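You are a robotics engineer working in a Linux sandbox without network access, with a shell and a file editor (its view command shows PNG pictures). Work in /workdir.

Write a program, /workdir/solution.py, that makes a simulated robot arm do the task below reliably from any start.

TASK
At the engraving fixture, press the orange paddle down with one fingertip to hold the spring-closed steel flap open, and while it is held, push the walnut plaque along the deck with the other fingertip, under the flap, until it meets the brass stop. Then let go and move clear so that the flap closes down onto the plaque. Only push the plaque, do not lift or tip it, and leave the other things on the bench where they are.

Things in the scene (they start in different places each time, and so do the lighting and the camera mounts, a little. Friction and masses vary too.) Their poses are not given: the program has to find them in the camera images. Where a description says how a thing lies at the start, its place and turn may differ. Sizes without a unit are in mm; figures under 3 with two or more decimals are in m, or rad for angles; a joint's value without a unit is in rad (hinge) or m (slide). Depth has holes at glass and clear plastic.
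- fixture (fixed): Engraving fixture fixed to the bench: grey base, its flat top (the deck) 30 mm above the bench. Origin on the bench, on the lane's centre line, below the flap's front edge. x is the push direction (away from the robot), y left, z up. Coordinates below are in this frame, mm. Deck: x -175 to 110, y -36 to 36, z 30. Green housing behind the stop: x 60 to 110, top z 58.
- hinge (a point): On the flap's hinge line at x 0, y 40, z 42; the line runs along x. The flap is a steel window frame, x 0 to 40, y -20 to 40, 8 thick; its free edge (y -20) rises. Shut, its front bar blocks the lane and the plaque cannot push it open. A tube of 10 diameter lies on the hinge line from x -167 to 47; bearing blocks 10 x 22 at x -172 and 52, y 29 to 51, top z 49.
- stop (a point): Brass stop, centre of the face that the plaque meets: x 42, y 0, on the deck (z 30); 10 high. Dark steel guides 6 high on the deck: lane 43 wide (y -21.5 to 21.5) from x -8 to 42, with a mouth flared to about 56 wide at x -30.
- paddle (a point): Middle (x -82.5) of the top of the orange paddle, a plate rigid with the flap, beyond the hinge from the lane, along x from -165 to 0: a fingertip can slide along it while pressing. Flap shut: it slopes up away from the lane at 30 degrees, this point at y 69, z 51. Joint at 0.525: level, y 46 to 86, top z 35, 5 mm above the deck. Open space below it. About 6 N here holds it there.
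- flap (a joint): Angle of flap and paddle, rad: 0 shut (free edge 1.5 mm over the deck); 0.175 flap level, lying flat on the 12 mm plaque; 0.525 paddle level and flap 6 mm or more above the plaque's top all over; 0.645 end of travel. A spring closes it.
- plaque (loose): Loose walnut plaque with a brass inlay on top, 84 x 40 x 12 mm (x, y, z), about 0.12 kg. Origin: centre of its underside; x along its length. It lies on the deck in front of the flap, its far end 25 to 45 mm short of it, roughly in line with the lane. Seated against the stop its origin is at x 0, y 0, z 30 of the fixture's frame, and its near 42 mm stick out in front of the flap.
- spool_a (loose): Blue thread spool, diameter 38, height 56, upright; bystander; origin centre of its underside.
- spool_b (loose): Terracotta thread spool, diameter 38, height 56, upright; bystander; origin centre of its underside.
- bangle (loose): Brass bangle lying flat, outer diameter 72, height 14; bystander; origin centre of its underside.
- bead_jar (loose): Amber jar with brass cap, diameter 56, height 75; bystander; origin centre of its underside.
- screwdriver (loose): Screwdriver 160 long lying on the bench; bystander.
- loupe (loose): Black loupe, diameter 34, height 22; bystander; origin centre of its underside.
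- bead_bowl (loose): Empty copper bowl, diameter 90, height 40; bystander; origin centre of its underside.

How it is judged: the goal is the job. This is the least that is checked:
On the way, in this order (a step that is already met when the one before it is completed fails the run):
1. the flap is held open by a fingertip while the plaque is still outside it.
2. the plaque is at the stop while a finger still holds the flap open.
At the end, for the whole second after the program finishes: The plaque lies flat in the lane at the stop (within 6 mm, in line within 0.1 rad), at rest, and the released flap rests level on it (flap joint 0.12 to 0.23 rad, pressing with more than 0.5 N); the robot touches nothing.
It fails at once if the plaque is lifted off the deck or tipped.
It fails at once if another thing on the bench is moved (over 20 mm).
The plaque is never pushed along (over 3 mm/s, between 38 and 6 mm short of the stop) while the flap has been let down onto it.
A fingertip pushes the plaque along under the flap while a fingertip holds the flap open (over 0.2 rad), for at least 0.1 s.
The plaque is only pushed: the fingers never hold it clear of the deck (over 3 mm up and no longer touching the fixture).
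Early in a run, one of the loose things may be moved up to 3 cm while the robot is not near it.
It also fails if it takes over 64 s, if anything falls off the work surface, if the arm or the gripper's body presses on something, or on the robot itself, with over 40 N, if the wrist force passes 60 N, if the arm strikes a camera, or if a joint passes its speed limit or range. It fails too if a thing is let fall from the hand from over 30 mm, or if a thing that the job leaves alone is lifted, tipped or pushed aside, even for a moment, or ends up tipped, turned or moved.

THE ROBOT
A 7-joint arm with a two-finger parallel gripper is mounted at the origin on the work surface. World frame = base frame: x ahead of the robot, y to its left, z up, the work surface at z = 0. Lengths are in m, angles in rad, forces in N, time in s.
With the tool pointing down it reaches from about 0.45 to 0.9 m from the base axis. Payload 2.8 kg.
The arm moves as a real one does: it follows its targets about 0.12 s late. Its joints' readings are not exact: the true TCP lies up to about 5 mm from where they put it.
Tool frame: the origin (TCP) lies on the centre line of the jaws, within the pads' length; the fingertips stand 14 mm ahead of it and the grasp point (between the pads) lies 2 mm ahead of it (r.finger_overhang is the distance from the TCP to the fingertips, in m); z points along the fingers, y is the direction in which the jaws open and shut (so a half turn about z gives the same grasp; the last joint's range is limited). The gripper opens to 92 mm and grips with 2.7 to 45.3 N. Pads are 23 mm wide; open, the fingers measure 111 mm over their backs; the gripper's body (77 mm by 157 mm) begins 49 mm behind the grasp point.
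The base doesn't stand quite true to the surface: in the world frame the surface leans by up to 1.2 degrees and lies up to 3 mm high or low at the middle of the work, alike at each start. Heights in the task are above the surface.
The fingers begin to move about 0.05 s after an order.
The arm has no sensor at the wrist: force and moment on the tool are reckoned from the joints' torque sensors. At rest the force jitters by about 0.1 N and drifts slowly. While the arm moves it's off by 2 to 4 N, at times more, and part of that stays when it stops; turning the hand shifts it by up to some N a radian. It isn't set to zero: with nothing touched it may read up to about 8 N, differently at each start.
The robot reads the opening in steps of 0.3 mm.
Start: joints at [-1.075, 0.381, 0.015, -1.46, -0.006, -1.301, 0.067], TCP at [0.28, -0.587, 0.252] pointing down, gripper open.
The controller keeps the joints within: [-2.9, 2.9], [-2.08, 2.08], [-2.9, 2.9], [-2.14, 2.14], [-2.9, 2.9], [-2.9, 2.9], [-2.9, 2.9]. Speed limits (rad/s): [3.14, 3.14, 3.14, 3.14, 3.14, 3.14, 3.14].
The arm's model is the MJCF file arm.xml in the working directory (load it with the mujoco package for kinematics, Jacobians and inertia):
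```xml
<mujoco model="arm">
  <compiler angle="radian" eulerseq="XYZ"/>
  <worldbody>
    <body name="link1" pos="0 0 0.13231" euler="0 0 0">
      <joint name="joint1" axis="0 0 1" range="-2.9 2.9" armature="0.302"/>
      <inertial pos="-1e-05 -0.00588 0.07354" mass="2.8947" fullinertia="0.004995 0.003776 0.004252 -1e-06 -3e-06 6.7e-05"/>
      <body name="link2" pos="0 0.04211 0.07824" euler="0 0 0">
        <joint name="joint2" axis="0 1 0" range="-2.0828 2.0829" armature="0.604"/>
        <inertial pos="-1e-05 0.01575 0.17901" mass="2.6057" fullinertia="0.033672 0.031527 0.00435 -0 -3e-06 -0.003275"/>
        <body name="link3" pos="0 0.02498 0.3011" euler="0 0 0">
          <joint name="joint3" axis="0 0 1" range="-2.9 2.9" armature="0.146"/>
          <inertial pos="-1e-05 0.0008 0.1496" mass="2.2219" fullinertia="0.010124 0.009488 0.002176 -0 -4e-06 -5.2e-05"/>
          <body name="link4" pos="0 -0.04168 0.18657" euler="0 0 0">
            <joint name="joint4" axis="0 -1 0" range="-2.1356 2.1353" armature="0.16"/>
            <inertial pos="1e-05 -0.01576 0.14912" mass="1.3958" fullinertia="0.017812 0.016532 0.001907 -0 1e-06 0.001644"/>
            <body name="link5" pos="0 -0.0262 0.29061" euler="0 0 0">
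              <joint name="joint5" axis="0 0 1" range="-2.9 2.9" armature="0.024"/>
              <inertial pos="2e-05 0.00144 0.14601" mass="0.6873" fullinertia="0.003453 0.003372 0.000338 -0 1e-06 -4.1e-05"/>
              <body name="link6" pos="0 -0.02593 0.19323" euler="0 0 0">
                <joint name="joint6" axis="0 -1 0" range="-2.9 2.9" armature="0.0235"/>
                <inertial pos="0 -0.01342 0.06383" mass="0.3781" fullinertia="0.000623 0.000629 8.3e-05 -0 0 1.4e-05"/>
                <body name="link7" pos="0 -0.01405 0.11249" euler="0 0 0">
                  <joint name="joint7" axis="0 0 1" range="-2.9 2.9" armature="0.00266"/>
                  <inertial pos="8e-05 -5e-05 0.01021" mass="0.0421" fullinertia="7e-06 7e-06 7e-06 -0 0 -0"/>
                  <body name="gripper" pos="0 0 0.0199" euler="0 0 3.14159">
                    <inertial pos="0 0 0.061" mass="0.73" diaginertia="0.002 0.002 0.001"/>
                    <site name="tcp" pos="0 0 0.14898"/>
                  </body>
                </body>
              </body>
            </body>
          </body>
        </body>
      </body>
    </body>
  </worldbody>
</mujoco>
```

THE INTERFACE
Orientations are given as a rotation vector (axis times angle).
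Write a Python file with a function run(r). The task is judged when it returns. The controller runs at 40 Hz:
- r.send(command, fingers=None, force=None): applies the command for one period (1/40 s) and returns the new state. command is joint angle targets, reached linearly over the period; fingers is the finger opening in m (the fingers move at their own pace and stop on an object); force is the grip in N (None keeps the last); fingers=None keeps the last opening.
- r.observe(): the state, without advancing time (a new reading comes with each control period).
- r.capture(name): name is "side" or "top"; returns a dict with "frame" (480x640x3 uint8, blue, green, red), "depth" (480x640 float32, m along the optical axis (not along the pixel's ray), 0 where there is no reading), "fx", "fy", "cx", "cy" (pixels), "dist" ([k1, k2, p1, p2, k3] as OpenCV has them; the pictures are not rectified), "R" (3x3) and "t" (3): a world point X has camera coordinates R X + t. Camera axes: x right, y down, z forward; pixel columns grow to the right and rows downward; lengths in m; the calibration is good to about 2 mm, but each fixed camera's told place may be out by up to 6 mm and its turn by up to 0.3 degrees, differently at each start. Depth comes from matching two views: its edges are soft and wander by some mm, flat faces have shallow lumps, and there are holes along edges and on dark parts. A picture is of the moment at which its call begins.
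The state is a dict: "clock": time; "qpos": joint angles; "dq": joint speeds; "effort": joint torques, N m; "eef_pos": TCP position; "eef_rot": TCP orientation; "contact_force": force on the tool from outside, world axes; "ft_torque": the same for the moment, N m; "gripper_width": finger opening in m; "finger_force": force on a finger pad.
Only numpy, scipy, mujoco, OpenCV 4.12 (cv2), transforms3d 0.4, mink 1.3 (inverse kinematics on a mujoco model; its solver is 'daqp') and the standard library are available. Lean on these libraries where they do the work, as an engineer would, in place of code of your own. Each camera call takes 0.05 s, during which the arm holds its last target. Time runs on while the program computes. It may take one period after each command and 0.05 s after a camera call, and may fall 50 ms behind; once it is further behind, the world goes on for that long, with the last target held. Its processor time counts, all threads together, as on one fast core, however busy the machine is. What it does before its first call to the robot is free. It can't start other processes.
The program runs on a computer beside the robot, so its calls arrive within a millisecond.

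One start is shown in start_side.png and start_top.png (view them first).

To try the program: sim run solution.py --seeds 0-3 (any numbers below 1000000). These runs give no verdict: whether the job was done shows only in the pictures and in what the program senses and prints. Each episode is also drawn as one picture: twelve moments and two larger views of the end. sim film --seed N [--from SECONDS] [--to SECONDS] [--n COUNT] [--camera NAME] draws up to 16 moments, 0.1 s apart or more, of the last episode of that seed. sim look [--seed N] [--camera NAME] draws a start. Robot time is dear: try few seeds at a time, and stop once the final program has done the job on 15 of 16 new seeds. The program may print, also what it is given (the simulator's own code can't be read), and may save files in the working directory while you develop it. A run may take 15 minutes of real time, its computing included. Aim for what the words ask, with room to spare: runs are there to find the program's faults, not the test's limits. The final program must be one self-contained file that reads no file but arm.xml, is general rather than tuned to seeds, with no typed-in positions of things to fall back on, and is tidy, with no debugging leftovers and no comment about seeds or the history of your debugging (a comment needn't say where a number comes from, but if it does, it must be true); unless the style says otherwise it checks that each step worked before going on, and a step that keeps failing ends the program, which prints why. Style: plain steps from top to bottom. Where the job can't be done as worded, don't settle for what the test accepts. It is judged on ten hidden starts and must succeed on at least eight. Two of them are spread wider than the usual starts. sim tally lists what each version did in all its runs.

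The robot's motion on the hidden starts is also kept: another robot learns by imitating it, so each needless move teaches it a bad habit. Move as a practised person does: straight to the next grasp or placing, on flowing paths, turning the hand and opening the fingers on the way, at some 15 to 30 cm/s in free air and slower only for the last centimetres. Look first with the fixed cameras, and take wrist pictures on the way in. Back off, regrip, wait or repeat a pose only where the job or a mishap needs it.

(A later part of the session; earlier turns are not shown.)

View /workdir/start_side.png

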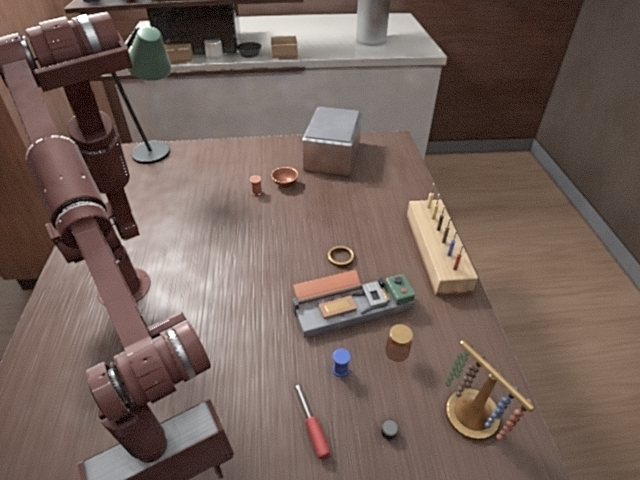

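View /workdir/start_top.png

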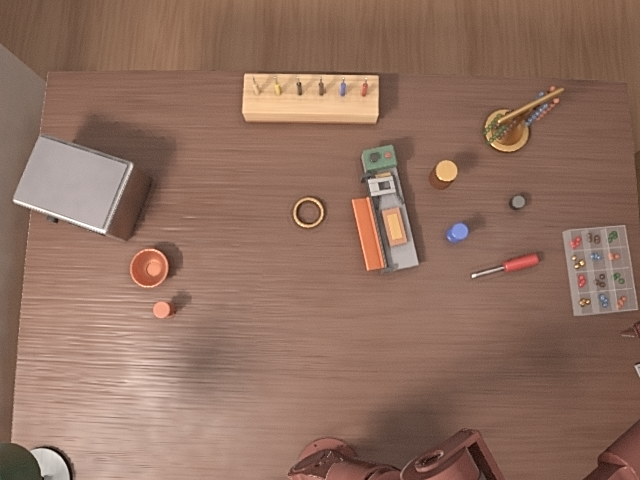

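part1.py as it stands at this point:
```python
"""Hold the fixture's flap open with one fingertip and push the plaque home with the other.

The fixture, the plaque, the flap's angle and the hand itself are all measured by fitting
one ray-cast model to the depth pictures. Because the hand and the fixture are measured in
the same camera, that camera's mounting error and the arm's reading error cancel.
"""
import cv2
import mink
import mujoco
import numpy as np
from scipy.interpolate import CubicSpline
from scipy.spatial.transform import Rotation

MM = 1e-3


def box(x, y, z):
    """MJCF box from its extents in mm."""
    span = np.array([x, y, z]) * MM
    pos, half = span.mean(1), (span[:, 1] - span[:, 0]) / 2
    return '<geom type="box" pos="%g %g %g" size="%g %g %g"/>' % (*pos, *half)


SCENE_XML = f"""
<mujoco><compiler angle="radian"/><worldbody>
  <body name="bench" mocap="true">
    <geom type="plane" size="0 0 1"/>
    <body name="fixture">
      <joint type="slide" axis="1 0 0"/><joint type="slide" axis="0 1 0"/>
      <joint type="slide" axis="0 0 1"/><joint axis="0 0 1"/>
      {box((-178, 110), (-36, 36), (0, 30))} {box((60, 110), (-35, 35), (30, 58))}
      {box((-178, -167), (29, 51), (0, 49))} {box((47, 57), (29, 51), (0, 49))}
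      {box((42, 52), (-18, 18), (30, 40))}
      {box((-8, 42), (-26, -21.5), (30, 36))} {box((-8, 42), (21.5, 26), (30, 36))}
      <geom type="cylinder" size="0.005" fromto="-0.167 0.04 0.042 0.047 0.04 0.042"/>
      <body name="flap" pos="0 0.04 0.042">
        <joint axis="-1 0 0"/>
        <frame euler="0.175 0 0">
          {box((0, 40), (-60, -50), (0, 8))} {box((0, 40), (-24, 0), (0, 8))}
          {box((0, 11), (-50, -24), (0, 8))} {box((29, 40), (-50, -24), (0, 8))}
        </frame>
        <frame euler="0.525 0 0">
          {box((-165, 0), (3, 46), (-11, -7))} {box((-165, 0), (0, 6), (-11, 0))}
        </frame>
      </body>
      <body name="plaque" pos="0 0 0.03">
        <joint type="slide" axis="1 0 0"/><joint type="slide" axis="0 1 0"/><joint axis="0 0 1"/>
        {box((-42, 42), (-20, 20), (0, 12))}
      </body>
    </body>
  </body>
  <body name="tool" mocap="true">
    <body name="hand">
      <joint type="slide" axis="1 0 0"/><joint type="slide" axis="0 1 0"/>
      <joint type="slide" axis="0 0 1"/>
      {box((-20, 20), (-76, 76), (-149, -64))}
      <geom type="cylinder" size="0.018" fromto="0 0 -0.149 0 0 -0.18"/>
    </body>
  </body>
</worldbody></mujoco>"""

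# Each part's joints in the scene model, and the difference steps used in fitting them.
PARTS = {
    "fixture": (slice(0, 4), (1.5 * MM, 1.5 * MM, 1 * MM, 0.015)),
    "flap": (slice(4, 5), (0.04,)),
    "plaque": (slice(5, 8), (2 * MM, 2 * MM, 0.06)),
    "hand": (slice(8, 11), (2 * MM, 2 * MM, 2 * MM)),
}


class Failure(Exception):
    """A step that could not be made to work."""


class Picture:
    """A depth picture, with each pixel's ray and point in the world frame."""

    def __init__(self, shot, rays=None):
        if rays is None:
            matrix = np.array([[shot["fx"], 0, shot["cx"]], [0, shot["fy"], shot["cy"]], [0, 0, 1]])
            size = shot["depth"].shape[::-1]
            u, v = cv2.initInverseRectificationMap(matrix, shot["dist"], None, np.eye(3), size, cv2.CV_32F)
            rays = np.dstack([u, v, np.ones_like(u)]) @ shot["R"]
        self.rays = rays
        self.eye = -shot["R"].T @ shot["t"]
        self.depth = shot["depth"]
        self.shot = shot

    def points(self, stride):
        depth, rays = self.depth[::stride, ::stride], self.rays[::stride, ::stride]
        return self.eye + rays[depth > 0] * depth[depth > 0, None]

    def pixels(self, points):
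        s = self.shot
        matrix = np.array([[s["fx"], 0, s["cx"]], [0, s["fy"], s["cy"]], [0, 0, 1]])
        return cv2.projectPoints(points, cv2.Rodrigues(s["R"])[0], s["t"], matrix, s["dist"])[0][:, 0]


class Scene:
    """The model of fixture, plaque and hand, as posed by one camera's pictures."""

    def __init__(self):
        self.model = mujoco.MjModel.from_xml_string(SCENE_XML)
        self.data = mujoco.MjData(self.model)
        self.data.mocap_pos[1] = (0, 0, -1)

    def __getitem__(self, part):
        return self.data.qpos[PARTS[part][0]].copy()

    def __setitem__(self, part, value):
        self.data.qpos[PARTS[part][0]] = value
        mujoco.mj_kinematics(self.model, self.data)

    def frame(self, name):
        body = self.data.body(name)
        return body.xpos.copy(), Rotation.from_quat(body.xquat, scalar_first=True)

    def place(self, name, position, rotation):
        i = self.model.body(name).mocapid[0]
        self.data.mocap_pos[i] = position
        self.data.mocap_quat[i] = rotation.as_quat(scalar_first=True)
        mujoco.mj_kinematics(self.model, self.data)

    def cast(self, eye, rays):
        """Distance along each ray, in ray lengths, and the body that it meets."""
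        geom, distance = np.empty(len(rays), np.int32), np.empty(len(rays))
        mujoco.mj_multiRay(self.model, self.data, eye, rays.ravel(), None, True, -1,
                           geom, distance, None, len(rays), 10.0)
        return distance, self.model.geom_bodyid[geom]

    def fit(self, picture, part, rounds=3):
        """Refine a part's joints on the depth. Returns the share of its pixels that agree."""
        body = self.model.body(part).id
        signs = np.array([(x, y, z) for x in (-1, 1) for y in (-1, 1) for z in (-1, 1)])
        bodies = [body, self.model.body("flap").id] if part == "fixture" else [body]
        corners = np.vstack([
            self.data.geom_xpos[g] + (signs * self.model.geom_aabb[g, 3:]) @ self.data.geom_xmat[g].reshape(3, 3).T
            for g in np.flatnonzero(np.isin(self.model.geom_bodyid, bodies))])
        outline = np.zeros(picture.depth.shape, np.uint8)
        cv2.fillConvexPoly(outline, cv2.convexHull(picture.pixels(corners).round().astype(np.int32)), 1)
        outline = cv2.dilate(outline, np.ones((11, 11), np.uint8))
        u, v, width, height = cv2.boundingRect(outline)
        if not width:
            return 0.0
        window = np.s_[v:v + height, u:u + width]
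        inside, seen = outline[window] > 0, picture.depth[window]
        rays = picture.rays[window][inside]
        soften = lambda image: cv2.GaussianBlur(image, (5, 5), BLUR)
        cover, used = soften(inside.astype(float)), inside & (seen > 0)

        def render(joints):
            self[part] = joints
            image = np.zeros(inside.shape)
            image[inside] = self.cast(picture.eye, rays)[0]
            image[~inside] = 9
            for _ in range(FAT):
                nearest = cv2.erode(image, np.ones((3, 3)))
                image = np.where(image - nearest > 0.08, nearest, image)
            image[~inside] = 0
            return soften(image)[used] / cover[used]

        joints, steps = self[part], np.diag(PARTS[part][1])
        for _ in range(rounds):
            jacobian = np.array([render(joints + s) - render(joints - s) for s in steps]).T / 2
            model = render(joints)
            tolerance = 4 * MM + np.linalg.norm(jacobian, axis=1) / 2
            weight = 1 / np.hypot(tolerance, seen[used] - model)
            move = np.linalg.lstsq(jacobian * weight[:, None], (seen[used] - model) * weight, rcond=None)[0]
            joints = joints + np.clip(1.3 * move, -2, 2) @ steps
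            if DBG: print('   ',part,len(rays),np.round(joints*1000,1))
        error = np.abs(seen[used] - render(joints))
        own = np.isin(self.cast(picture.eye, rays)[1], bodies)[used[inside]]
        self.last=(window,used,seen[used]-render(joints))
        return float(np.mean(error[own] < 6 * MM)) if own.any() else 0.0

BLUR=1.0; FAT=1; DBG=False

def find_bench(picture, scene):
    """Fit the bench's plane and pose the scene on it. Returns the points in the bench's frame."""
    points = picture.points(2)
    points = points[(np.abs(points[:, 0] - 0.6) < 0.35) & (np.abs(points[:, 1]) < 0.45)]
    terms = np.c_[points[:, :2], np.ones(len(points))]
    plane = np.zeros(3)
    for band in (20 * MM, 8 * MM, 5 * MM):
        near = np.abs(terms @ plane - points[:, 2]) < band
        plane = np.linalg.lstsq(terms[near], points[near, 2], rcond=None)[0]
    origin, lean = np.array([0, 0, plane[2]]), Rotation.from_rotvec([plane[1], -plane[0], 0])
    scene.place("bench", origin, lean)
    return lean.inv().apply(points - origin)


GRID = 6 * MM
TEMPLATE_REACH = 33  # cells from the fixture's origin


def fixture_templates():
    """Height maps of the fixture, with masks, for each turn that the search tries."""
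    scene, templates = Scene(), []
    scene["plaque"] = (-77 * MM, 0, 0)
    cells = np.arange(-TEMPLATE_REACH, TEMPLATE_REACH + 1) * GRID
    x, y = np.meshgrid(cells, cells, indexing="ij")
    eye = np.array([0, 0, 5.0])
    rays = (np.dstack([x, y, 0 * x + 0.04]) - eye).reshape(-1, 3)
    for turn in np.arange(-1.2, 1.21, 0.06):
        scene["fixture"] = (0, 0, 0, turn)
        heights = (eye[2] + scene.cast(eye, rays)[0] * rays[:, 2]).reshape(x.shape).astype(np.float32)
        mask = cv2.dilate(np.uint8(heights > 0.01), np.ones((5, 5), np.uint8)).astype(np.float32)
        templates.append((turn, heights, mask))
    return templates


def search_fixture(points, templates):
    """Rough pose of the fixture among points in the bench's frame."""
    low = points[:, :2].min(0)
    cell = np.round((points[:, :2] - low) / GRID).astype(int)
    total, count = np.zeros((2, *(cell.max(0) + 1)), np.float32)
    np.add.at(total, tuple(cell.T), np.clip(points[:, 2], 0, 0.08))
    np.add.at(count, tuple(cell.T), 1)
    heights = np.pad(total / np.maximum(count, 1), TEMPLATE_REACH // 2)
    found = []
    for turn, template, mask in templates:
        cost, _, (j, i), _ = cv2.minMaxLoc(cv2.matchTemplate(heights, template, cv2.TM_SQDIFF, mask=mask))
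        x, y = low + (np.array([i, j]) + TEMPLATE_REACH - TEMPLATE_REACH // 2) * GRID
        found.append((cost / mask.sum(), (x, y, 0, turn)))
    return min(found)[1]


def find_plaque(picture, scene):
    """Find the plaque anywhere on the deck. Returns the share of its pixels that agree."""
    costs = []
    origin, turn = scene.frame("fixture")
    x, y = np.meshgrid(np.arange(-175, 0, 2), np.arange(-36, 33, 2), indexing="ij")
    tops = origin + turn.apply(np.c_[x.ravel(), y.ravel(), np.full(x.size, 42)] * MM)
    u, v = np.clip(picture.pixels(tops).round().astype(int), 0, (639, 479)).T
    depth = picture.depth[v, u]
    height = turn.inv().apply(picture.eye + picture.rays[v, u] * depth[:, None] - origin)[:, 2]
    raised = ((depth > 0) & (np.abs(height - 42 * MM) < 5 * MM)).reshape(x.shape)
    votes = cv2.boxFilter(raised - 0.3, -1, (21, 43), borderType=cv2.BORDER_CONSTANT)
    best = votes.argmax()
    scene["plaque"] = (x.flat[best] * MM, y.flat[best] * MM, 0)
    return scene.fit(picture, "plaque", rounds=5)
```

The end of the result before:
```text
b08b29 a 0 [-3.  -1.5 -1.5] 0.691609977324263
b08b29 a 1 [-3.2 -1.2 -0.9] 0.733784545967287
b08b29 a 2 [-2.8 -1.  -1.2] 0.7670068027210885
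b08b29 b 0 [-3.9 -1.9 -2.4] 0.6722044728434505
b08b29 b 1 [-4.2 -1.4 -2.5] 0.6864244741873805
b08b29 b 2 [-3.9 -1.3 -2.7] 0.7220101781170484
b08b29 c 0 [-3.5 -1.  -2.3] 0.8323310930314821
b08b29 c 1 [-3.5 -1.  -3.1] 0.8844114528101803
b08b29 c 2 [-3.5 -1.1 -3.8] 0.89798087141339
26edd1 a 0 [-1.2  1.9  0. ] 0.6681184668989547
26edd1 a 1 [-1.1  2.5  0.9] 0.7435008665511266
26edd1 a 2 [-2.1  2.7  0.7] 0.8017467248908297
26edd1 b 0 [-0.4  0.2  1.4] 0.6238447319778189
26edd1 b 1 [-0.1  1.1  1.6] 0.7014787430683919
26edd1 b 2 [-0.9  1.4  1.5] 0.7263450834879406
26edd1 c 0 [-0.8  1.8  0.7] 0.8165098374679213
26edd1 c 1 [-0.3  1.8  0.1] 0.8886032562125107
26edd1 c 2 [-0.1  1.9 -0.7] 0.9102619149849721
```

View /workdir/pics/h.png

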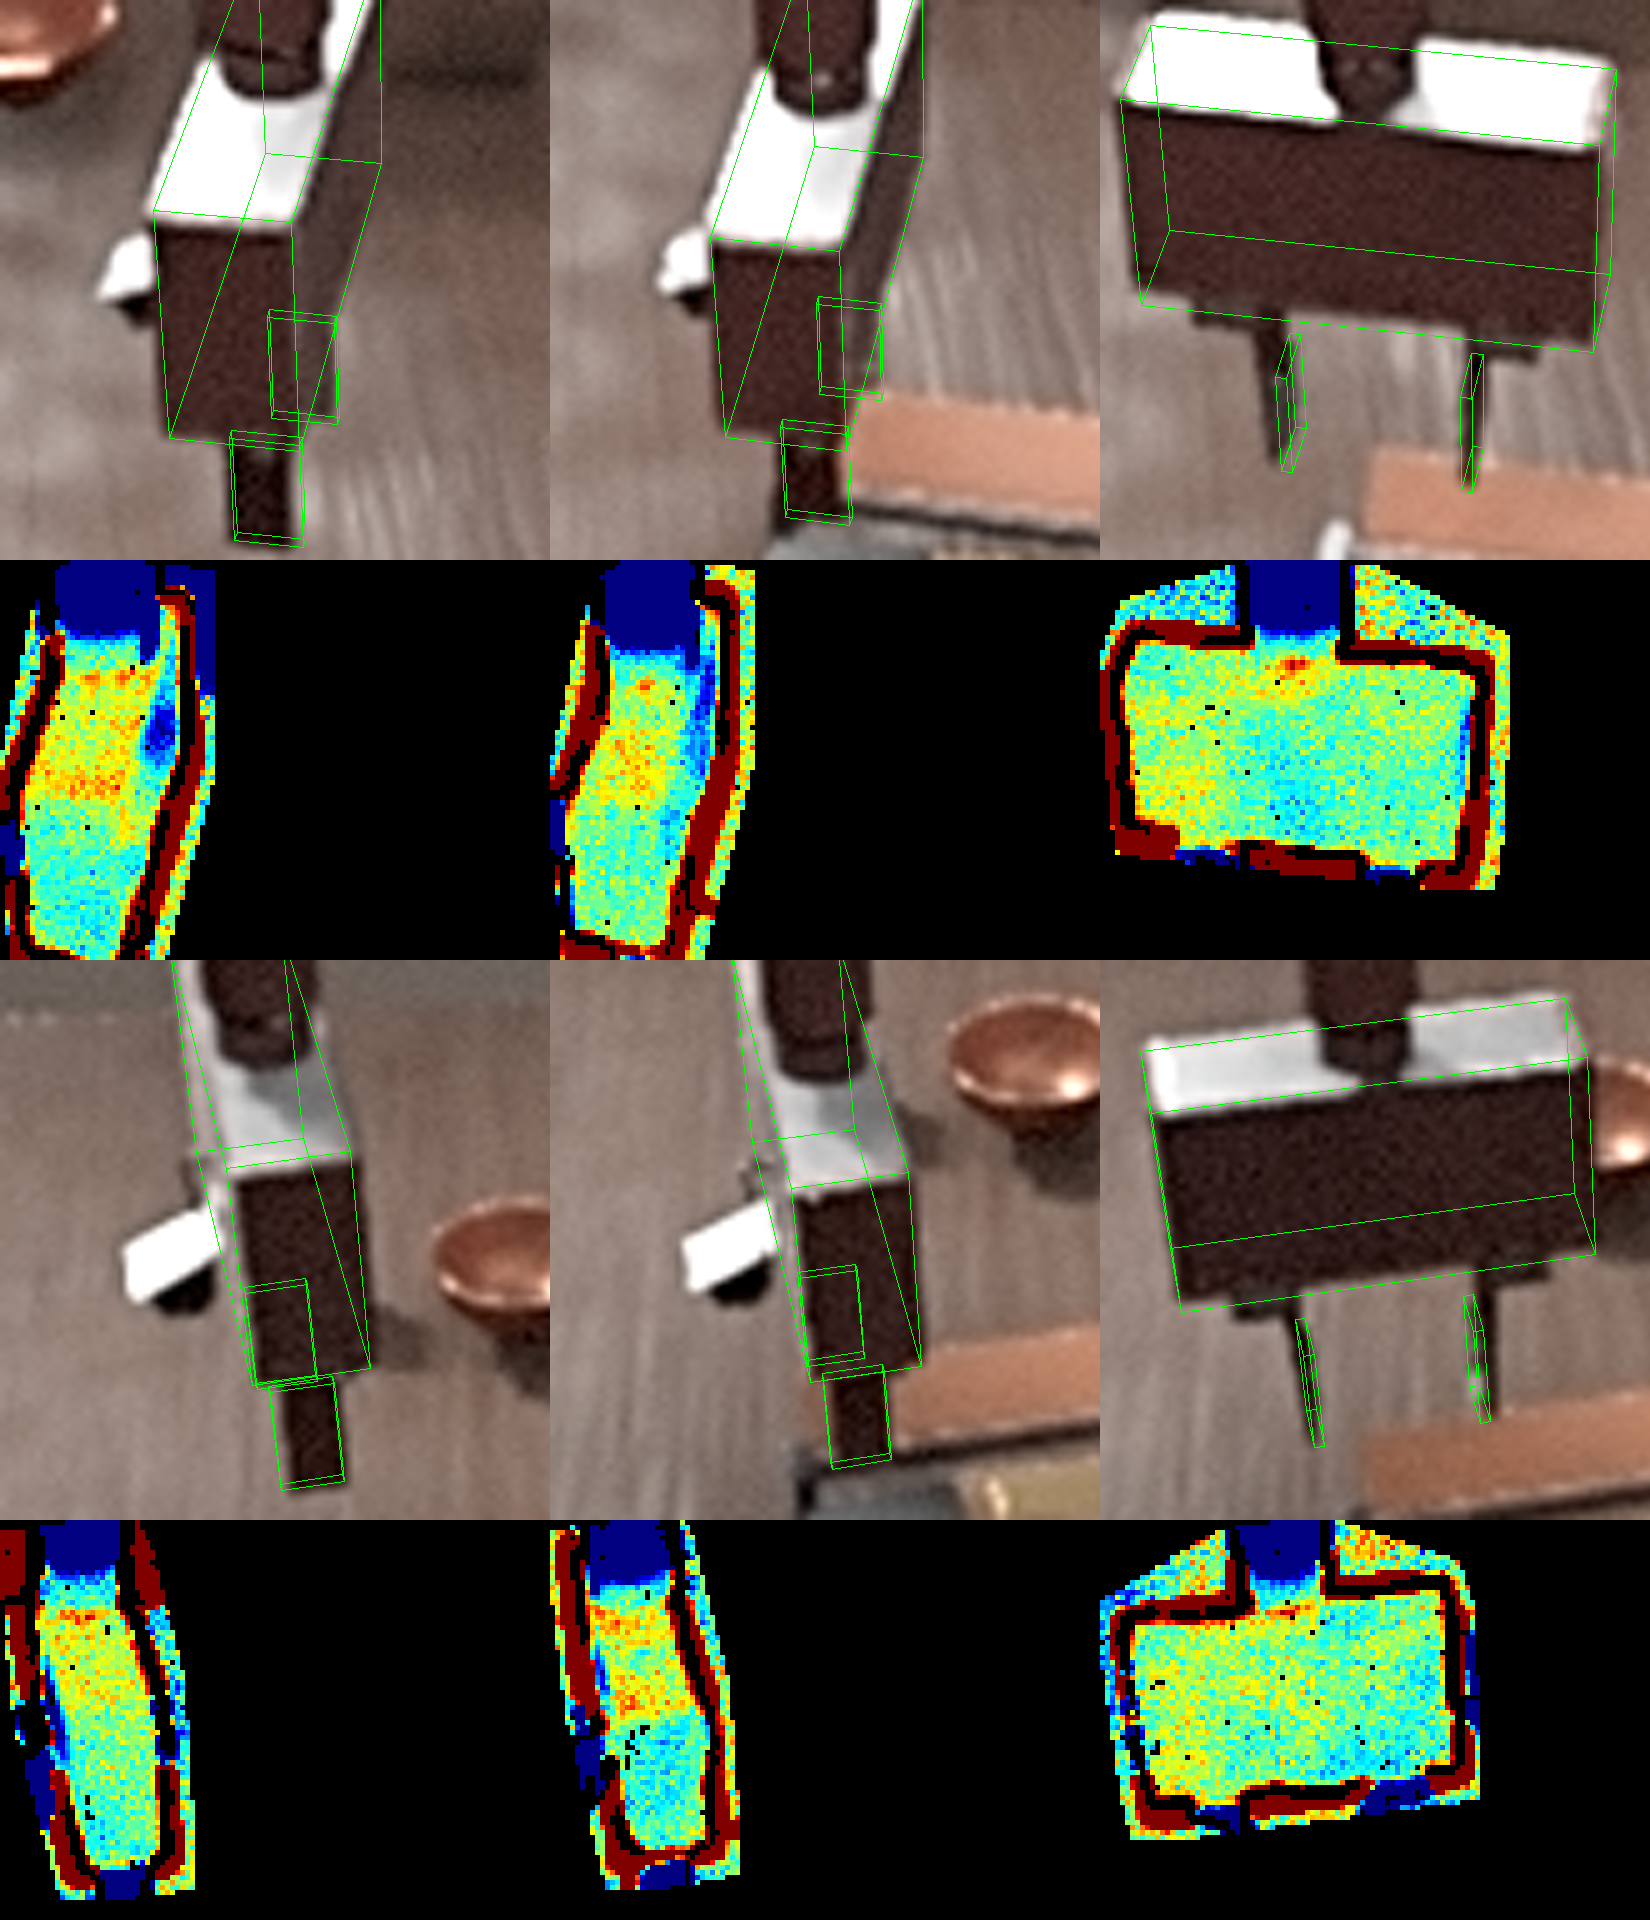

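```bash
cd /workdir; cat > solution.py <<'E'
"""Hold the fixture's flap open with one fingertip and push the plaque home with the other.

The fixture, the plaque, the flap's angle and the hand itself are all measured by fitting one
ray-cast model to depth pictures. As the hand and the fixture are measured with the same camera,
that camera's mounting error and the arm's reading error drop out.
"""
import cv2
import mink
import mujoco
import numpy as np
from scipy.interpolate import BPoly
from scipy.spatial.transform import Rotation, Slerp

MM = 1e-3
PERIOD = 1 / 40
TRIES = 3

# The hand. "Tip" is the front corner of the pushing fingertip, the point that all moves steer.
OPENING = 64 * MM
GRIP = 40.0
TIP = np.array([11.5 * MM, OPENING / 2 + 2 * MM, 14 * MM])  # in the tool frame
SPAN = 2 * TIP[1]                                           # from one fingertip to the other
SHOULDER = np.array([0, 0, 0.2106])
WRIST = np.array([0, 0, -0.2814])                           # in the tool frame
MIN_WRIST_REACH = 0.495                                     # keeps the elbow off its limit

# The job, in the fixture's frame.
HOVER_Z = 80 * MM
PRESS_Z = 35.5 * MM
CLEAR_Z = 130 * MM
RUN_UP = 9 * MM             # gap behind the plaque at which the fingertip comes down
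PADDLE_NEAR_X = -152 * MM   # the pressing fingertip's front corner stays ahead of this
PADDLE_LEVER = 29 * MM      # from the hinge to the pressing fingertip
PLAQUE_HALF = 42 * MM
FLAP_OPEN = 0.51
FLAP_CLEAR = 0.38           # least angle at which to push
FLAP_RESTING = 0.175

# Forces, over what is felt just before.
STOP_FORCE = 7.0
GUARD_FORCE = 22.0


class Failure(Exception):
    """A step could not be made to work."""


# ---------------------------------------------------------------- seeing

def box(x, y, z):
    """An MJCF box from its extents in mm."""
    extents = np.array([x, y, z]) * MM
    centre, half = extents.mean(1), (extents[:, 1] - extents[:, 0]) / 2
    return '<geom type="box" pos="%g %g %g" size="%g %g %g"/>' % (*centre, *half)


SCENE_XML = f"""
<mujoco><compiler angle="radian"/><worldbody>
  <body name="bench" mocap="true">
    <geom type="plane" size="0 0 1"/>
    <body name="fixture">
      <joint type="slide" axis="1 0 0"/><joint type="slide" axis="0 1 0"/>
      <joint type="slide" axis="0 0 1"/><joint axis="0 0 1"/>
      {box((-178, 110), (-36, 36), (0, 30))} {box((60, 110), (-35, 35), (30, 58))}
      {box((-178, -167), (29, 51), (0, 49))} {box((47, 57), (29, 51), (0, 49))}
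      {box((-8, 42), (-26, -21.5), (30, 36))} {box((-8, 42), (21.5, 26), (30, 36))}
      {box((42, 52), (-18, 18), (30, 40))}
      <geom type="cylinder" size="0.005" fromto="-0.167 0.04 0.042 0.047 0.04 0.042"/>
      <body name="flap" pos="0 0.04 0.042">
        <joint axis="-1 0 0"/>
        <frame euler="0.175 0 0">
          {box((0, 40), (-60, -50), (0, 8))} {box((0, 40), (-24, 0), (0, 8))}
          {box((0, 11), (-50, -24), (0, 8))} {box((29, 40), (-50, -24), (0, 8))}
        </frame>
        <frame euler="0.525 0 0">
          {box((-165, 0), (6, 46), (-11, -7))} {box((-165, 0), (0, 6), (-11, 0))}
        </frame>
      </body>
      <body name="plaque" pos="0 0 0.03">
        <joint type="slide" axis="1 0 0"/><joint type="slide" axis="0 1 0"/><joint axis="0 0 1"/>
        {box((-42, 42), (-20, 20), (0, 12))}
      </body>
    </body>
  </body>
  <body name="tool" mocap="true" pos="0 0 -1">
    <body name="hand">
      <joint type="slide" axis="1 0 0"/><joint type="slide" axis="0 1 0"/>
      <joint type="slide" axis="0 0 1"/>
      {box((-20, 20), (-76, 76), (-147.5, -66))}
      <geom type="cylinder" size="0.018" fromto="0 0 -0.147 0 0 -0.18"/>
    </body>
  </body>
</worldbody></mujoco>"""

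# Each part's joints in the scene model, and the difference steps used in fitting them.
PARTS = {
    "fixture": (slice(0, 4), (1.5 * MM, 1.5 * MM, 1 * MM, 0.015)),
    "flap": (slice(4, 5), (0.05,)),
    "plaque": (slice(5, 8), (2 * MM, 2 * MM, 0.06)),
    "hand": (slice(8, 11), (2 * MM, 2 * MM, 2 * MM)),
}
BOX_CORNERS = np.array([(x, y, z) for x in (-1, 1) for y in (-1, 1) for z in (-1, 1)])
CELL = 6 * MM    # of the height map in which the fixture is searched for
REACH = 34       # cells from the fixture's origin to the edge of its template


class Camera:
    """A fixed camera and its latest depth picture."""

    def __init__(self, r, name):
        self.r, self.name = r, name
        shot = self.look()
        self.matrix = np.array([[shot["fx"], 0, shot["cx"]], [0, shot["fy"], shot["cy"]], [0, 0, 1]])
        self.dist, self.rvec, self.t = shot["dist"], cv2.Rodrigues(shot["R"])[0], shot["t"]
        self.eye = -shot["R"].T @ shot["t"]
        u, v = cv2.initInverseRectificationMap(self.matrix, self.dist, None, np.eye(3),
                                               self.depth.shape[::-1], cv2.CV_32F)
        self.rays = np.dstack([u, v, np.ones_like(u)]) @ shot["R"]

    def look(self):
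        shot = self.r.capture(self.name)
        self.depth = shot["depth"]
        return shot

    def points(self, index):
        """World points at the indexed pixels; not a number where there is no depth."""
        depth = self.depth[index]
        return self.eye + self.rays[index] * np.where(depth > 0, depth, np.nan)[..., None]

    def pixels(self, points):
        """Column and row of each world point."""
        pixels = cv2.projectPoints(points, self.rvec, self.t, self.matrix, self.dist)[0][:, 0]
        return np.clip(pixels.round(), 0, np.array(self.depth.shape[::-1]) - 1).astype(np.int32)


class Scene:
    """The model of bench, fixture, plaque and hand. Indexing by a part gives its joints."""

    def __init__(self):
        self.model = mujoco.MjModel.from_xml_string(SCENE_XML)
        self.data = mujoco.MjData(self.model)
        self["plaque"] = (-77 * MM, 0, 0)

    def __getitem__(self, part):
        return self.data.qpos[PARTS[part][0]].copy()

    def __setitem__(self, part, joints):
        self.data.qpos[PARTS[part][0]] = joints
        mujoco.mj_kinematics(self.model, self.data)

    def frame(self, name):
        body = self.data.body(name)
        return body.xpos.copy(), Rotation.from_quat(body.xquat, scalar_first=True)

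    def place(self, name, position, rotation):
        mocap = self.model.body(name).mocapid[0]
        self.data.mocap_pos[mocap] = position
        self.data.mocap_quat[mocap] = rotation.as_quat(scalar_first=True)
        mujoco.mj_kinematics(self.model, self.data)

    def cast(self, eye, rays):
        """How far each ray goes, in ray lengths, and the body that it meets."""
        geom, distance = np.empty(len(rays), np.int32), np.empty(len(rays))
        mujoco.mj_multiRay(self.model, self.data, eye, rays.ravel(), None, True, -1,
                           geom, distance, None, len(rays), 10.0)
        return distance, self.model.geom_bodyid[geom]

    def outline(self, camera, bodies):
        """Mask of the pixels on and just around these bodies."""
        corners = [self.data.geom_xpos[g]
                   + (BOX_CORNERS * self.model.geom_aabb[g, 3:]) @ self.data.geom_xmat[g].reshape(3, 3).T
                   for g in np.flatnonzero(np.isin(self.model.geom_bodyid, bodies))]
        mask = np.zeros(camera.depth.shape, np.uint8)
        cv2.fillConvexPoly(mask, cv2.convexHull(camera.pixels(np.vstack(corners))), 1)
        return cv2.dilate(mask, np.ones((11, 11), np.uint8))

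    def fit(self, camera, part):
        """Refine a part's joints on the depth picture; true if the part then agrees with it."""
        bodies = [self.model.body(name).id for name in (part, "flap" if part == "fixture" else part)]
        mask = self.outline(camera, bodies)
        u, v, width, height = cv2.boundingRect(mask)
        window = np.s_[v:v + height, u:u + width]
        inside = mask[window] > 0
        used = inside & (camera.depth[window] > 0)
        rays, seen = camera.rays[window][inside], camera.depth[window][used]
        cover = cv2.GaussianBlur(inside.astype(float), (5, 5), 1.0)[used]

        def render(joints):
            self[part] = joints
            image = np.zeros(inside.shape)
            image[inside] = self.cast(camera.eye, rays)[0]
            return cv2.GaussianBlur(image, (5, 5), 1.0)[used] / cover

        # Gauss-Newton, trusting steep edges and outliers less.
        joints, steps = self[part], np.diag(PARTS[part][1])
        for _ in range(15):
            jacobian = np.array([render(joints + step) - render(joints - step) for step in steps]).T / 2
            error = seen - render(joints)
            weight = 1 / np.hypot(4 * MM + np.linalg.norm(jacobian, axis=1) / 2, error)
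            move = 1.3 * np.linalg.lstsq(jacobian * weight[:, None], error * weight, rcond=None)[0]
            joints = joints + np.clip(move, -2, 2) @ steps
            if np.abs(move).max() < 0.1:
                break
        error = seen - render(joints)
        own = np.isin(self.cast(camera.eye, rays)[1], bodies)[used[inside]]
        self.agreement = np.mean(np.abs(error[own]) < 6 * MM) if own.any() else 0
        return own.sum() > 100 and self.agreement > 0.5


def fixture_templates():
    """Turn, height map and mask of the fixture, for each turn that the search tries."""
    scene, templates = Scene(), []
    cells = np.arange(-REACH, REACH + 1) * CELL
    x, y = np.meshgrid(cells, cells, indexing="ij")
    eye = np.array([0, 0, 5.0])
    rays = (np.dstack([x, y, np.full(x.shape, 0.04)]) - eye).reshape(-1, 3)
    for turn in np.linspace(-1.2, 1.2, 41):
        scene["fixture"] = (0, 0, 0, turn)
        heights = np.float32(eye[2] + scene.cast(eye, rays)[0] * rays[:, 2]).reshape(x.shape)
        templates.append((turn, heights, cv2.dilate(np.float32(heights > 0.01), np.ones((5, 5)))))
    return templates


def find_bench(camera, scene):
    """Set the scene on the bench's plane; returns the points seen there, in the bench's frame."""
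    points = camera.points(np.s_[::2, ::2]).reshape(-1, 3)
    points = points[(np.abs(points[:, 0] - 0.6) < 0.35) & (np.abs(points[:, 1]) < 0.45)]
    terms, plane = np.c_[points[:, :2], np.ones(len(points))], np.zeros(3)
    for band in (20 * MM, 8 * MM, 5 * MM):
        near = np.abs(terms @ plane - points[:, 2]) < band
        plane = np.linalg.lstsq(terms[near], points[near, 2], rcond=None)[0]
    origin, lean = np.array([0, 0, plane[2]]), Rotation.from_rotvec([plane[1], -plane[0], 0])
    scene.place("bench", origin, lean)
    return lean.inv().apply(points - origin)


def find_fixture(top, side, scene, templates):
    """Search the top camera's height map for the fixture, then fit it as the side camera sees it."""
    points = find_bench(top, scene)
    low = points[:, :2].min(0)
    cell = np.round((points[:, :2] - low) / CELL).astype(int)
    total, count = np.zeros((2, *(cell.max(0) + 1)), np.float32)
    np.add.at(total, tuple(cell.T), np.clip(points[:, 2], 0, 0.08))
    np.add.at(count, tuple(cell.T), 1)
    heights = np.pad(total / np.maximum(count, 1), REACH // 2)
    matches = []
    for turn, template, mask in templates:
        cost, _, place, _ = cv2.minMaxLoc(cv2.matchTemplate(heights, template, cv2.TM_SQDIFF, mask=mask))
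        x, y = low + (np.array(place[::-1]) + REACH // 2) * CELL
        matches.append((cost / mask.sum(), (x, y, 0, turn)))
    scene["fixture"] = min(matches)[1]
    find_bench(side, scene)
    return scene.fit(side, "fixture")


def find_plaque(camera, scene):
    """Search the deck for a patch at the height of the plaque's top, then fit the plaque to it."""
    origin, rotation = scene.frame("fixture")
    x, y = np.meshgrid(np.arange(-178, 0, 2) * MM, np.arange(-44, 33, 2) * MM, indexing="ij")
    u, v = camera.pixels(origin + rotation.apply(np.c_[x.ravel(), y.ravel(), np.full(x.size, 42 * MM)])).T
    heights = rotation.inv().apply(camera.points((v, u)) - origin)[:, 2].reshape(x.shape)
    raised = np.abs(heights - 42 * MM) < 5 * MM
    best = cv2.boxFilter(raised - 0.3, -1, (21, 43), borderType=cv2.BORDER_CONSTANT).argmax()
    scene["plaque"] = (x.flat[best], y.flat[best], 0)
    return scene.fit(camera, "plaque")


def look_for(what, camera, measure):
    """Take pictures until the measurement works."""
    for _ in range(TRIES):
        camera.look()
        if measure():
            return
    raise Failure(f"cannot make out {what}")


def plaque_rear(scene):
    """Middle of the plaque's near end, in the fixture's frame."""
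    x, y, turn = scene["plaque"]
    return x - PLAQUE_HALF * np.cos(turn), y - PLAQUE_HALF * np.sin(turn)


# ---------------------------------------------------------------- moving

def sample_path(controls, speed, acceleration):
    """Points of a Bezier curve, one per period, from rest to rest, and the share done at each.

    speed is a number, or a function of the points that gives the speed limit at each.
    """
    points = BPoly(np.array(controls, float)[:, None], [0, 1])(np.linspace(0, 1, 200))
    along = np.r_[0, np.cumsum(np.linalg.norm(np.diff(points, axis=0), axis=1) + 1e-9)]
    limit = speed(points) if callable(speed) else np.full(len(points), speed)
    limit[[0, -1]] = 0
    pace = np.sqrt(np.min(limit ** 2 + 2 * acceleration * np.abs(along[:, None] - along), axis=1))
    times = np.r_[0, np.cumsum(2 * np.diff(along) / (pace[1:] + pace[:-1]))]
    done = np.interp(np.arange(-2 * PERIOD, times[-1] + 3 * PERIOD, PERIOD), times, along)
    done = np.convolve(done, [0.25, 0.5, 0.25], "valid")[1:]
    return np.array([np.interp(done, along, axis) for axis in points.T]).T, done / along[-1]


class Arm:
    """Steers the tip in the fixture's frame, with the jaws across the lane."""

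    def __init__(self, r):
        self.r = r
        model = mujoco.MjModel.from_xml_path("arm.xml")
        self.configuration = mink.Configuration(model)
        self.limits = [mink.ConfigurationLimit(model), mink.VelocityLimit(
            model, {model.joint(j).name: 1.0 for j in range(model.njnt)})]
        self.reach = mink.FrameTask("tcp", "site", position_cost=1.0, orientation_cost=0.3)
        self.posture = mink.PostureTask(model, cost=[0, 0, 0.01, 0, 0, 0, 0])
        self.posture.set_target(np.zeros(model.nq))
        self.state = r.observe()
        self.configuration.update(self.state["qpos"])
        self.origin, self.axes = None, None   # the fixture's frame, in the arm's own readings
        self.tip, self.turn = None, 0.0       # as last commanded

    def tool(self):
        """The TCP's pose by the arm's own readings."""
        return self.state["eef_pos"], Rotation.from_rotvec(self.state["eef_rot"])

    def felt_tip(self):
        position, rotation = self.tool()
        return self.axes.inv().apply(position + rotation.apply(TIP) - self.origin)

    def force(self):
        return self.axes.inv().apply(self.state["contact_force"])

    def set_frame(self, origin, axes):
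        if self.tip is not None:
            self.tip = axes.inv().apply(self.origin + self.axes.apply(self.tip) - origin)
        self.origin, self.axes = origin, axes

    def pose(self, tip, turn):
        """TCP pose for this tip. Near the base, the hand leans forward as far as the elbow needs."""
        def tool(lean):
            angles = np.stack(np.broadcast_arrays(turn, lean, np.pi), axis=-1)
            rotation = self.axes * Rotation.from_euler("ZYX", angles)
            return self.origin + self.axes.apply(tip) - rotation.apply(TIP), rotation

        leans = np.linspace(0, 0.7, 15)
        positions, rotations = tool(leans)
        reach = np.linalg.norm(positions + rotations.apply(WRIST) - SHOULDER, axis=1)
        return tool(np.interp(MIN_WRIST_REACH, reach, leans))

    def send(self, position, rotation):
        self.reach.set_target(mink.SE3.from_rotation_and_translation(
            mink.SO3.from_matrix(rotation.as_matrix()), position))
        for _ in range(2):
            velocity = mink.solve_ik(self.configuration, [self.reach, self.posture], PERIOD, "daqp",
                                     damping=1e-6, limits=self.limits)
            self.configuration.integrate_inplace(velocity, PERIOD)
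        self.state = self.r.send(self.configuration.q, fingers=OPENING, force=GRIP)

    def settle(self):
        """Let the arm catch up with its target."""
        for _ in range(4):
            self.state = self.r.send(self.configuration.q)

    def fly_to(self, tip, turn):
        """Swing round from the start, high over the bench, and come down onto this tip."""
        (start, first), (end, last) = self.tool(), self.pose(tip, turn)
        middle = (start + end) / 2
        middle[:2] *= (np.hypot(*start[:2]) + np.hypot(*end[:2])) / 2 / np.hypot(*middle[:2])
        middle[2] = start[2]
        turning = Slerp([0, 1], Rotation.concatenate([first, last]))
        for point, share in zip(*sample_path([start, middle, end + (0, 0, 0.12), end], 0.28, 0.6)):
            self.send(point, turning(min(share, 1)))
        self.tip, self.turn = np.array(tip), turn

    def move(self, controls, speed, turn=None, until=lambda: False):
        """Take the tip along a Bezier curve; true if `until` cut the move short."""
        turns = (self.turn, self.turn if turn is None else turn)
        for self.tip, share in zip(*sample_path([self.tip, *controls], speed, 0.5)):
            self.turn = np.interp(share, (0, 0.7), turns)
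            self.send(*self.pose(self.tip, self.turn))
            if until():
                return True
        return False


def start_of_push(scene):
    """Tip x and y behind the plaque, and the hand's turn that keeps the other fingertip on the paddle."""
    x, y = plaque_rear(scene)
    x -= RUN_UP
    return x, y, -np.arcsin(np.clip((PADDLE_NEAR_X - x) / SPAN, 0, 0.5))


def find_hand(camera, scene, arm):
    """Fit the hand in the picture and give the arm the fixture's frame in its own readings."""
    scene.place("tool", *arm.tool())
    if not scene.fit(camera, "hand"):
        return False
    origin, axes = scene.frame("fixture")
    arm.set_frame(origin - (scene.frame("hand")[0] - arm.tool()[0]), axes)
    return True


def push(arm, scene, z):
    """Slide along the paddle, bringing the plaque onto the lane's centre line, until it resists."""
    x, y = plaque_rear(scene)
    seated = -PLAQUE_HALF
    start, lined_up = arm.tip[0], max(x, -70 * MM)
    controls = [((start + x) / 2, y, z), (x, y, z), ((x + lined_up) / 2, y / 2, z),
                ((x + lined_up) / 2, 0, z), (lined_up, 0, z), (seated + 7 * MM, 0, z)]
    resistance = [-arm.force()[0]]

    def speed(points):
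        return np.interp(points[:, 0], (seated - 20 * MM, seated - 6 * MM), (0.06, 0.015))

    def resisted():
        resistance.append(-arm.force()[0])
        at_stop = arm.tip[0] > seated - 7 * MM and resistance[-1] > np.median(resistance[-30:]) + STOP_FORCE
        return at_stop or resistance[-1] > resistance[0] + GUARD_FORCE

    return arm.move(controls, speed, turn=0.0, until=resisted)


def let_go(arm):
    """Ease off the plaque, let the paddle up gently and rise clear."""
    x, y, z = arm.tip
    back = x - 10 * MM
    arm.move([(back, y, z), (back, y, z), (back, y, z + 20 * MM), (back, y, CLEAR_Z - 30 * MM),
              (back - 20 * MM, y, CLEAR_Z)],
             lambda points: np.interp(points[:, 2], (48 * MM, 65 * MM), (0.04, 0.2)))


# ---------------------------------------------------------------- the job

def do_job(r, arm, scene, templates):
    # 1. Find the fixture and the plaque while the arm is out of the way.
    top, side = Camera(r, "top"), Camera(r, "side")
    if not (find_fixture(top, side, scene, templates) and find_plaque(side, scene)):
        top.look()
        look_for("the fixture and the plaque", side,
                 lambda: find_fixture(top, side, scene, templates) and find_plaque(side, scene))
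    arm.set_frame(*scene.frame("fixture"))

    # 2. Bring one fingertip over the paddle and the other behind the plaque.
    x, y, turn = start_of_push(scene)
    arm.fly_to((x, y, HOVER_Z), turn)

    # 3. See where the hand truly is, and where the plaque lies now.
    look_for("the hand and the plaque", side, lambda: find_hand(side, scene, arm) and find_plaque(side, scene))

    # 4. Press the paddle down and check that the flap is open.
    x, y, turn = start_of_push(scene)
    z, unloaded = PRESS_Z, arm.force()[2]
    controls = [(x, y, HOVER_Z - 10 * MM), (x, y, HOVER_Z - 20 * MM), (x, y, HOVER_Z - 30 * MM), (x, y, z)]
    for _ in range(TRIES):
        if arm.move(controls, lambda points: np.interp(points[:, 2], (55 * MM, 70 * MM), (0.04, 0.15)),
                    turn, until=lambda: arm.force()[2] > unloaded + GUARD_FORCE):
            raise Failure("a fingertip met something hard while pressing the paddle")
        arm.settle()
        scene.place("tool", *arm.tool())
        scene["flap"] = FLAP_OPEN
        look_for("the flap", side, lambda: scene.fit(side, "flap"))
        z += np.clip((scene["flap"][0] - FLAP_OPEN) * PADDLE_LEVER, -4 * MM, 4 * MM)
        if scene["flap"][0] > FLAP_CLEAR:
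            break
        controls = [(x, y, z)]
    else:
        raise Failure("the flap does not open")

    # 5. Keep it down and push the plaque until the stop is felt where it should be.
    for _ in range(TRIES):
        if push(arm, scene, z) and arm.felt_tip()[0] > -PLAQUE_HALF - 7 * MM:
            break
        arm.move([arm.tip - (RUN_UP + 5 * MM, 0, 0)], 0.06)
        arm.settle()
        look_for("the plaque", side, lambda: find_hand(side, scene, arm) and find_plaque(side, scene))
    else:
        raise Failure("the plaque does not reach the stop")

    # 6. Let go, and check that the flap has come down onto the seated plaque.
    let_go(arm)
    arm.settle()
    scene.place("tool", *arm.tool())
    scene["flap"], scene["plaque"] = FLAP_RESTING, (0, 0, 0)
    look_for("the result", side, lambda: scene.fit(side, "flap") and scene.fit(side, "plaque"))
    short, angle = -scene["plaque"][0], scene["flap"][0]
    if short > 6 * MM or abs(angle - FLAP_RESTING) > 0.055:
        raise Failure(f"the plaque ended {short / MM:.1f} mm short, with the flap at {angle:.2f} rad")
    print(f"Done: plaque seen {short / MM:.1f} mm short of the stop, flap at {angle:.2f} rad.")


def run(r):
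    scene, templates = Scene(), fixture_templates()
    arm = Arm(r)
    try:
        do_job(r, arm, scene, templates)
    except Failure as reason:
        print(f"Stopped: {reason}.")
        if arm.tip is not None and arm.tip[2] < 60 * MM:
            let_go(arm)
E
cat > t3.py <<'E'
import numpy as np,mujoco,time
from solution import *
np.set_printoptions(suppress=True,linewidth=200,precision=2)
m=mujoco.MjModel.from_xml_path('arm.xml');d=mujoco.MjData(m)
class R:
    def __init__(s): s.q=[np.array([-1.075,.381,.015,-1.46,-.006,-1.301,.067])];s.p=[]
    def observe(s):
        d.qpos[:]=s.q[-1];mujoco.mj_kinematics(m,d);s.p.append(d.site_xpos[0].copy())
        return dict(qpos=s.q[-1],eef_pos=d.site_xpos[0].copy(),eef_rot=Rotation.from_matrix(d.site_xmat[0].reshape(3,3)).as_rotvec(),contact_force=np.zeros(3))
    def send(s,q,**k): s.q.append(q.copy());return s.observe()
for X in(.45,.52,.62,.75):
  for Y in(-.2,0,.22):
    for yaw in(-.5,.5):
        r=R();a=Arm(r);sc=Scene();sc['fixture']=(X,Y,0,yaw);sc['plaque']=(-.087,.003,0);a.set_frame(*sc.frame('fixture'))
        err=[];s0=a.send
        def send(p,rot): s0(p,rot);err.append(np.linalg.norm(a.state['eef_pos']-p))
        a.send=send;t=time.time()
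        x,y,tu=start_of_push(sc);a.fly_to((x,y,HOVER_Z),tu);n=len(err);a.move([(x,y,PRESS_Z)],.04);l0=np.arccos(-a.tool()[1].as_matrix()[2,2]);push(a,sc,PRESS_Z);l1=np.arccos(-a.tool()[1].as_matrix()[2,2]);let_go(a)
        q=np.array(r.q);print(X,Y,yaw,'T',n/40,len(q)/40,'err',np.array([max(err[:n]),max(err[n:])])*1e3,'v',abs(np.diff(q,axis=0)).max(0)*40,'elbow %.3f'%q[:,3].min(),'j3 %.2f'%abs(q[:,2]).max(),'lean',np.array([l0,l1]),'ms %.1f'%((time.time()-t)/len(q)*1e3))
E
python3 t3.py
```

```text
0.45 -0.2 -0.5 T 2.5 7.85 err [0. 0.] v [0.52 0.42 0.6  0.4  0.23 0.31 0.17] elbow -2.074 j3 0.01 lean [0.48 0.1 ] ms 0.8
0.45 -0.2 0.5 T 2.05 7.4 err [0. 0.] v [0.67 0.45 0.6  0.47 0.33 0.34 0.48] elbow -2.114 j3 0.01 lean [0.69 0.24] ms 0.8
0.45 0 -0.5 T 3.175 8.525 err [0. 0.] v [0.55 0.44 0.6  0.35 0.27 0.29 0.24] elbow -2.066 j3 0.01 lean [0.62 0.21] ms 0.9
0.45 0 0.5 T 2.7 8.05 err [0. 0.] v [0.73 0.44 0.6  0.43 0.24 0.31 0.21] elbow -2.136 j3 0.01 lean [0.7  0.34] ms 0.5
0.45 0.22 -0.5 T 4.025 9.375 err [0. 0.] v [0.7  0.38 0.6  0.39 0.24 0.42 0.53] elbow -2.104 j3 0.01 lean [0.13 0.  ] ms 0.4
0.45 0.22 0.5 T 3.475 8.825 err [0. 0.] v [0.72 0.42 0.6  0.42 0.23 0.31 0.18] elbow -2.079 j3 0.01 lean [0.47 0.09] ms 0.4
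0.52 -0.2 -0.5 T 2.55 7.9 err [0. 0.] v [0.54 0.34 0.6  0.4  0.23 0.4  0.2 ] elbow -2.076 j3 0.01 lean [0.22 0.  ] ms 0.4
0.52 -0.2 0.5 T 2.075 7.425 err [0. 0.] v [0.54 0.31 0.6  0.46 0.23 0.48 0.61] elbow -2.096 j3 0.01 lean [0.25 0.  ] ms 0.4
0.52 0 -0.5 T 3.225 8.575 err [0. 0.] v [0.59 0.33 0.6  0.37 0.23 0.42 0.31] elbow -2.076 j3 0.01 lean [0.28 0.  ] ms 0.4
0.52 0 0.5 T 2.725 8.075 err [0. 0.] v [0.67 0.42 0.6  0.41 0.23 0.32 0.26] elbow -2.091 j3 0.01 lean [0.45 0.07] ms 0.4
0.52 0.22 -0.5 T 4.05 9.4 err [0. 0.] v [0.63 0.35 0.6  0.35 0.23 0.38 0.45] elbow -1.998 j3 0.01 lean [nan  0.] ms 0.4
0.52 0.22 0.5 T 3.5 8.85 err [0. 0.] v [0.68 0.34 0.6  0.4  0.23 0.4  0.18] elbow -2.076 j3 0.01 lean [0.23 0.  ] ms 0.4
0.62 -0.2 -0.5 T 2.675 8.025 err [0. 0.] v [0.52 0.29 0.6  0.32 0.23 0.41 0.23] elbow -1.993 j3 0.01 lean [0. 0.] ms 0.4
0.62 -0.2 0.5 T 2.2 7.55 err [0. 0.] v [0.48 0.28 0.6  0.33 0.23 0.46 0.64] elbow -1.962 j3 0.01 lean [0. 0.] ms 0.4
0.62 0 -0.5 T 3.325 8.675 err [0. 0.] v [0.56 0.29 0.6  0.33 0.23 0.35 0.34] elbow -1.989 j3 0.01 lean [0. 0.] ms 0.4
0.62 0 0.5 T 2.8 8.15 err [0. 0.] v [0.56 0.31 0.6  0.37 0.23 0.43 0.31] elbow -2.078 j3 0.01 lean [0.03  nan] ms 0.4
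0.62 0.22 -0.5 T 4.125 9.475 err [0. 0.] v [0.55 0.32 0.6  0.3  0.23 0.33 0.38] elbow -1.850 j3 0.01 lean [ 0. nan] ms 0.5
0.62 0.22 0.5 T 3.575 8.925 err [0. 0.] v [0.59 0.31 0.6  0.34 0.23 0.34 0.18] elbow -2.019 j3 0.01 lean [nan  0.] ms 0.7
0.75 -0.2 -0.5 T 2.9 8.25 err [0. 0.] v [0.46 0.26 0.6  0.17 0.23 0.32 0.2 ] elbow -1.666 j3 0.01 lean [0. 0.] ms 0.7
0.75 -0.2 0.5 T 2.45 7.8 err [0. 0.] v [0.46 0.25 0.6  0.13 0.23 0.36 0.55] elbow -1.657 j3 0.01 lean [0. 0.] ms 0.5
0.75 0 -0.5 T 3.525 8.875 err [0. 0.] v [0.49 0.29 0.6  0.22 0.23 0.29 0.28] elbow -1.680 j3 0.01 lean [nan  0.] ms 0.5
0.75 0 0.5 T 3.0 8.35 err [0. 0.] v [0.48 0.26 0.6  0.22 0.23 0.33 0.31] elbow -1.776 j3 0.01 lean [ 0. nan] ms 0.4
0.75 0.22 -0.5 T 4.25 9.6 err [0. 0.] v [0.5  0.32 0.6  0.24 0.23 0.28 0.33] elbow -1.693 j3 0.01 lean [0. 0.] ms 0.6
0.75 0.22 0.5 T 3.725 9.075 err [0. 0.] v [0.51 0.29 0.6  0.25 0.23 0.28 0.19] elbow -1.738 j3 0.01 lean [0. 0.] ms 0.5
/workdir/t3.py:18: RuntimeWarning: invalid value encountered in arccos
  x,y,tu=start_of_push(sc);a.fly_to((x,y,HOVER_Z),tu);n=len(err);a.move([(x,y,PRESS_Z)],.04);l0=np.arccos(-a.tool()[1].as_matrix()[2,2]);push(a,sc,PRESS_Z);l1=np.arccos(-a.tool()[1].as_matrix()[2,2]);let_go(a)
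```

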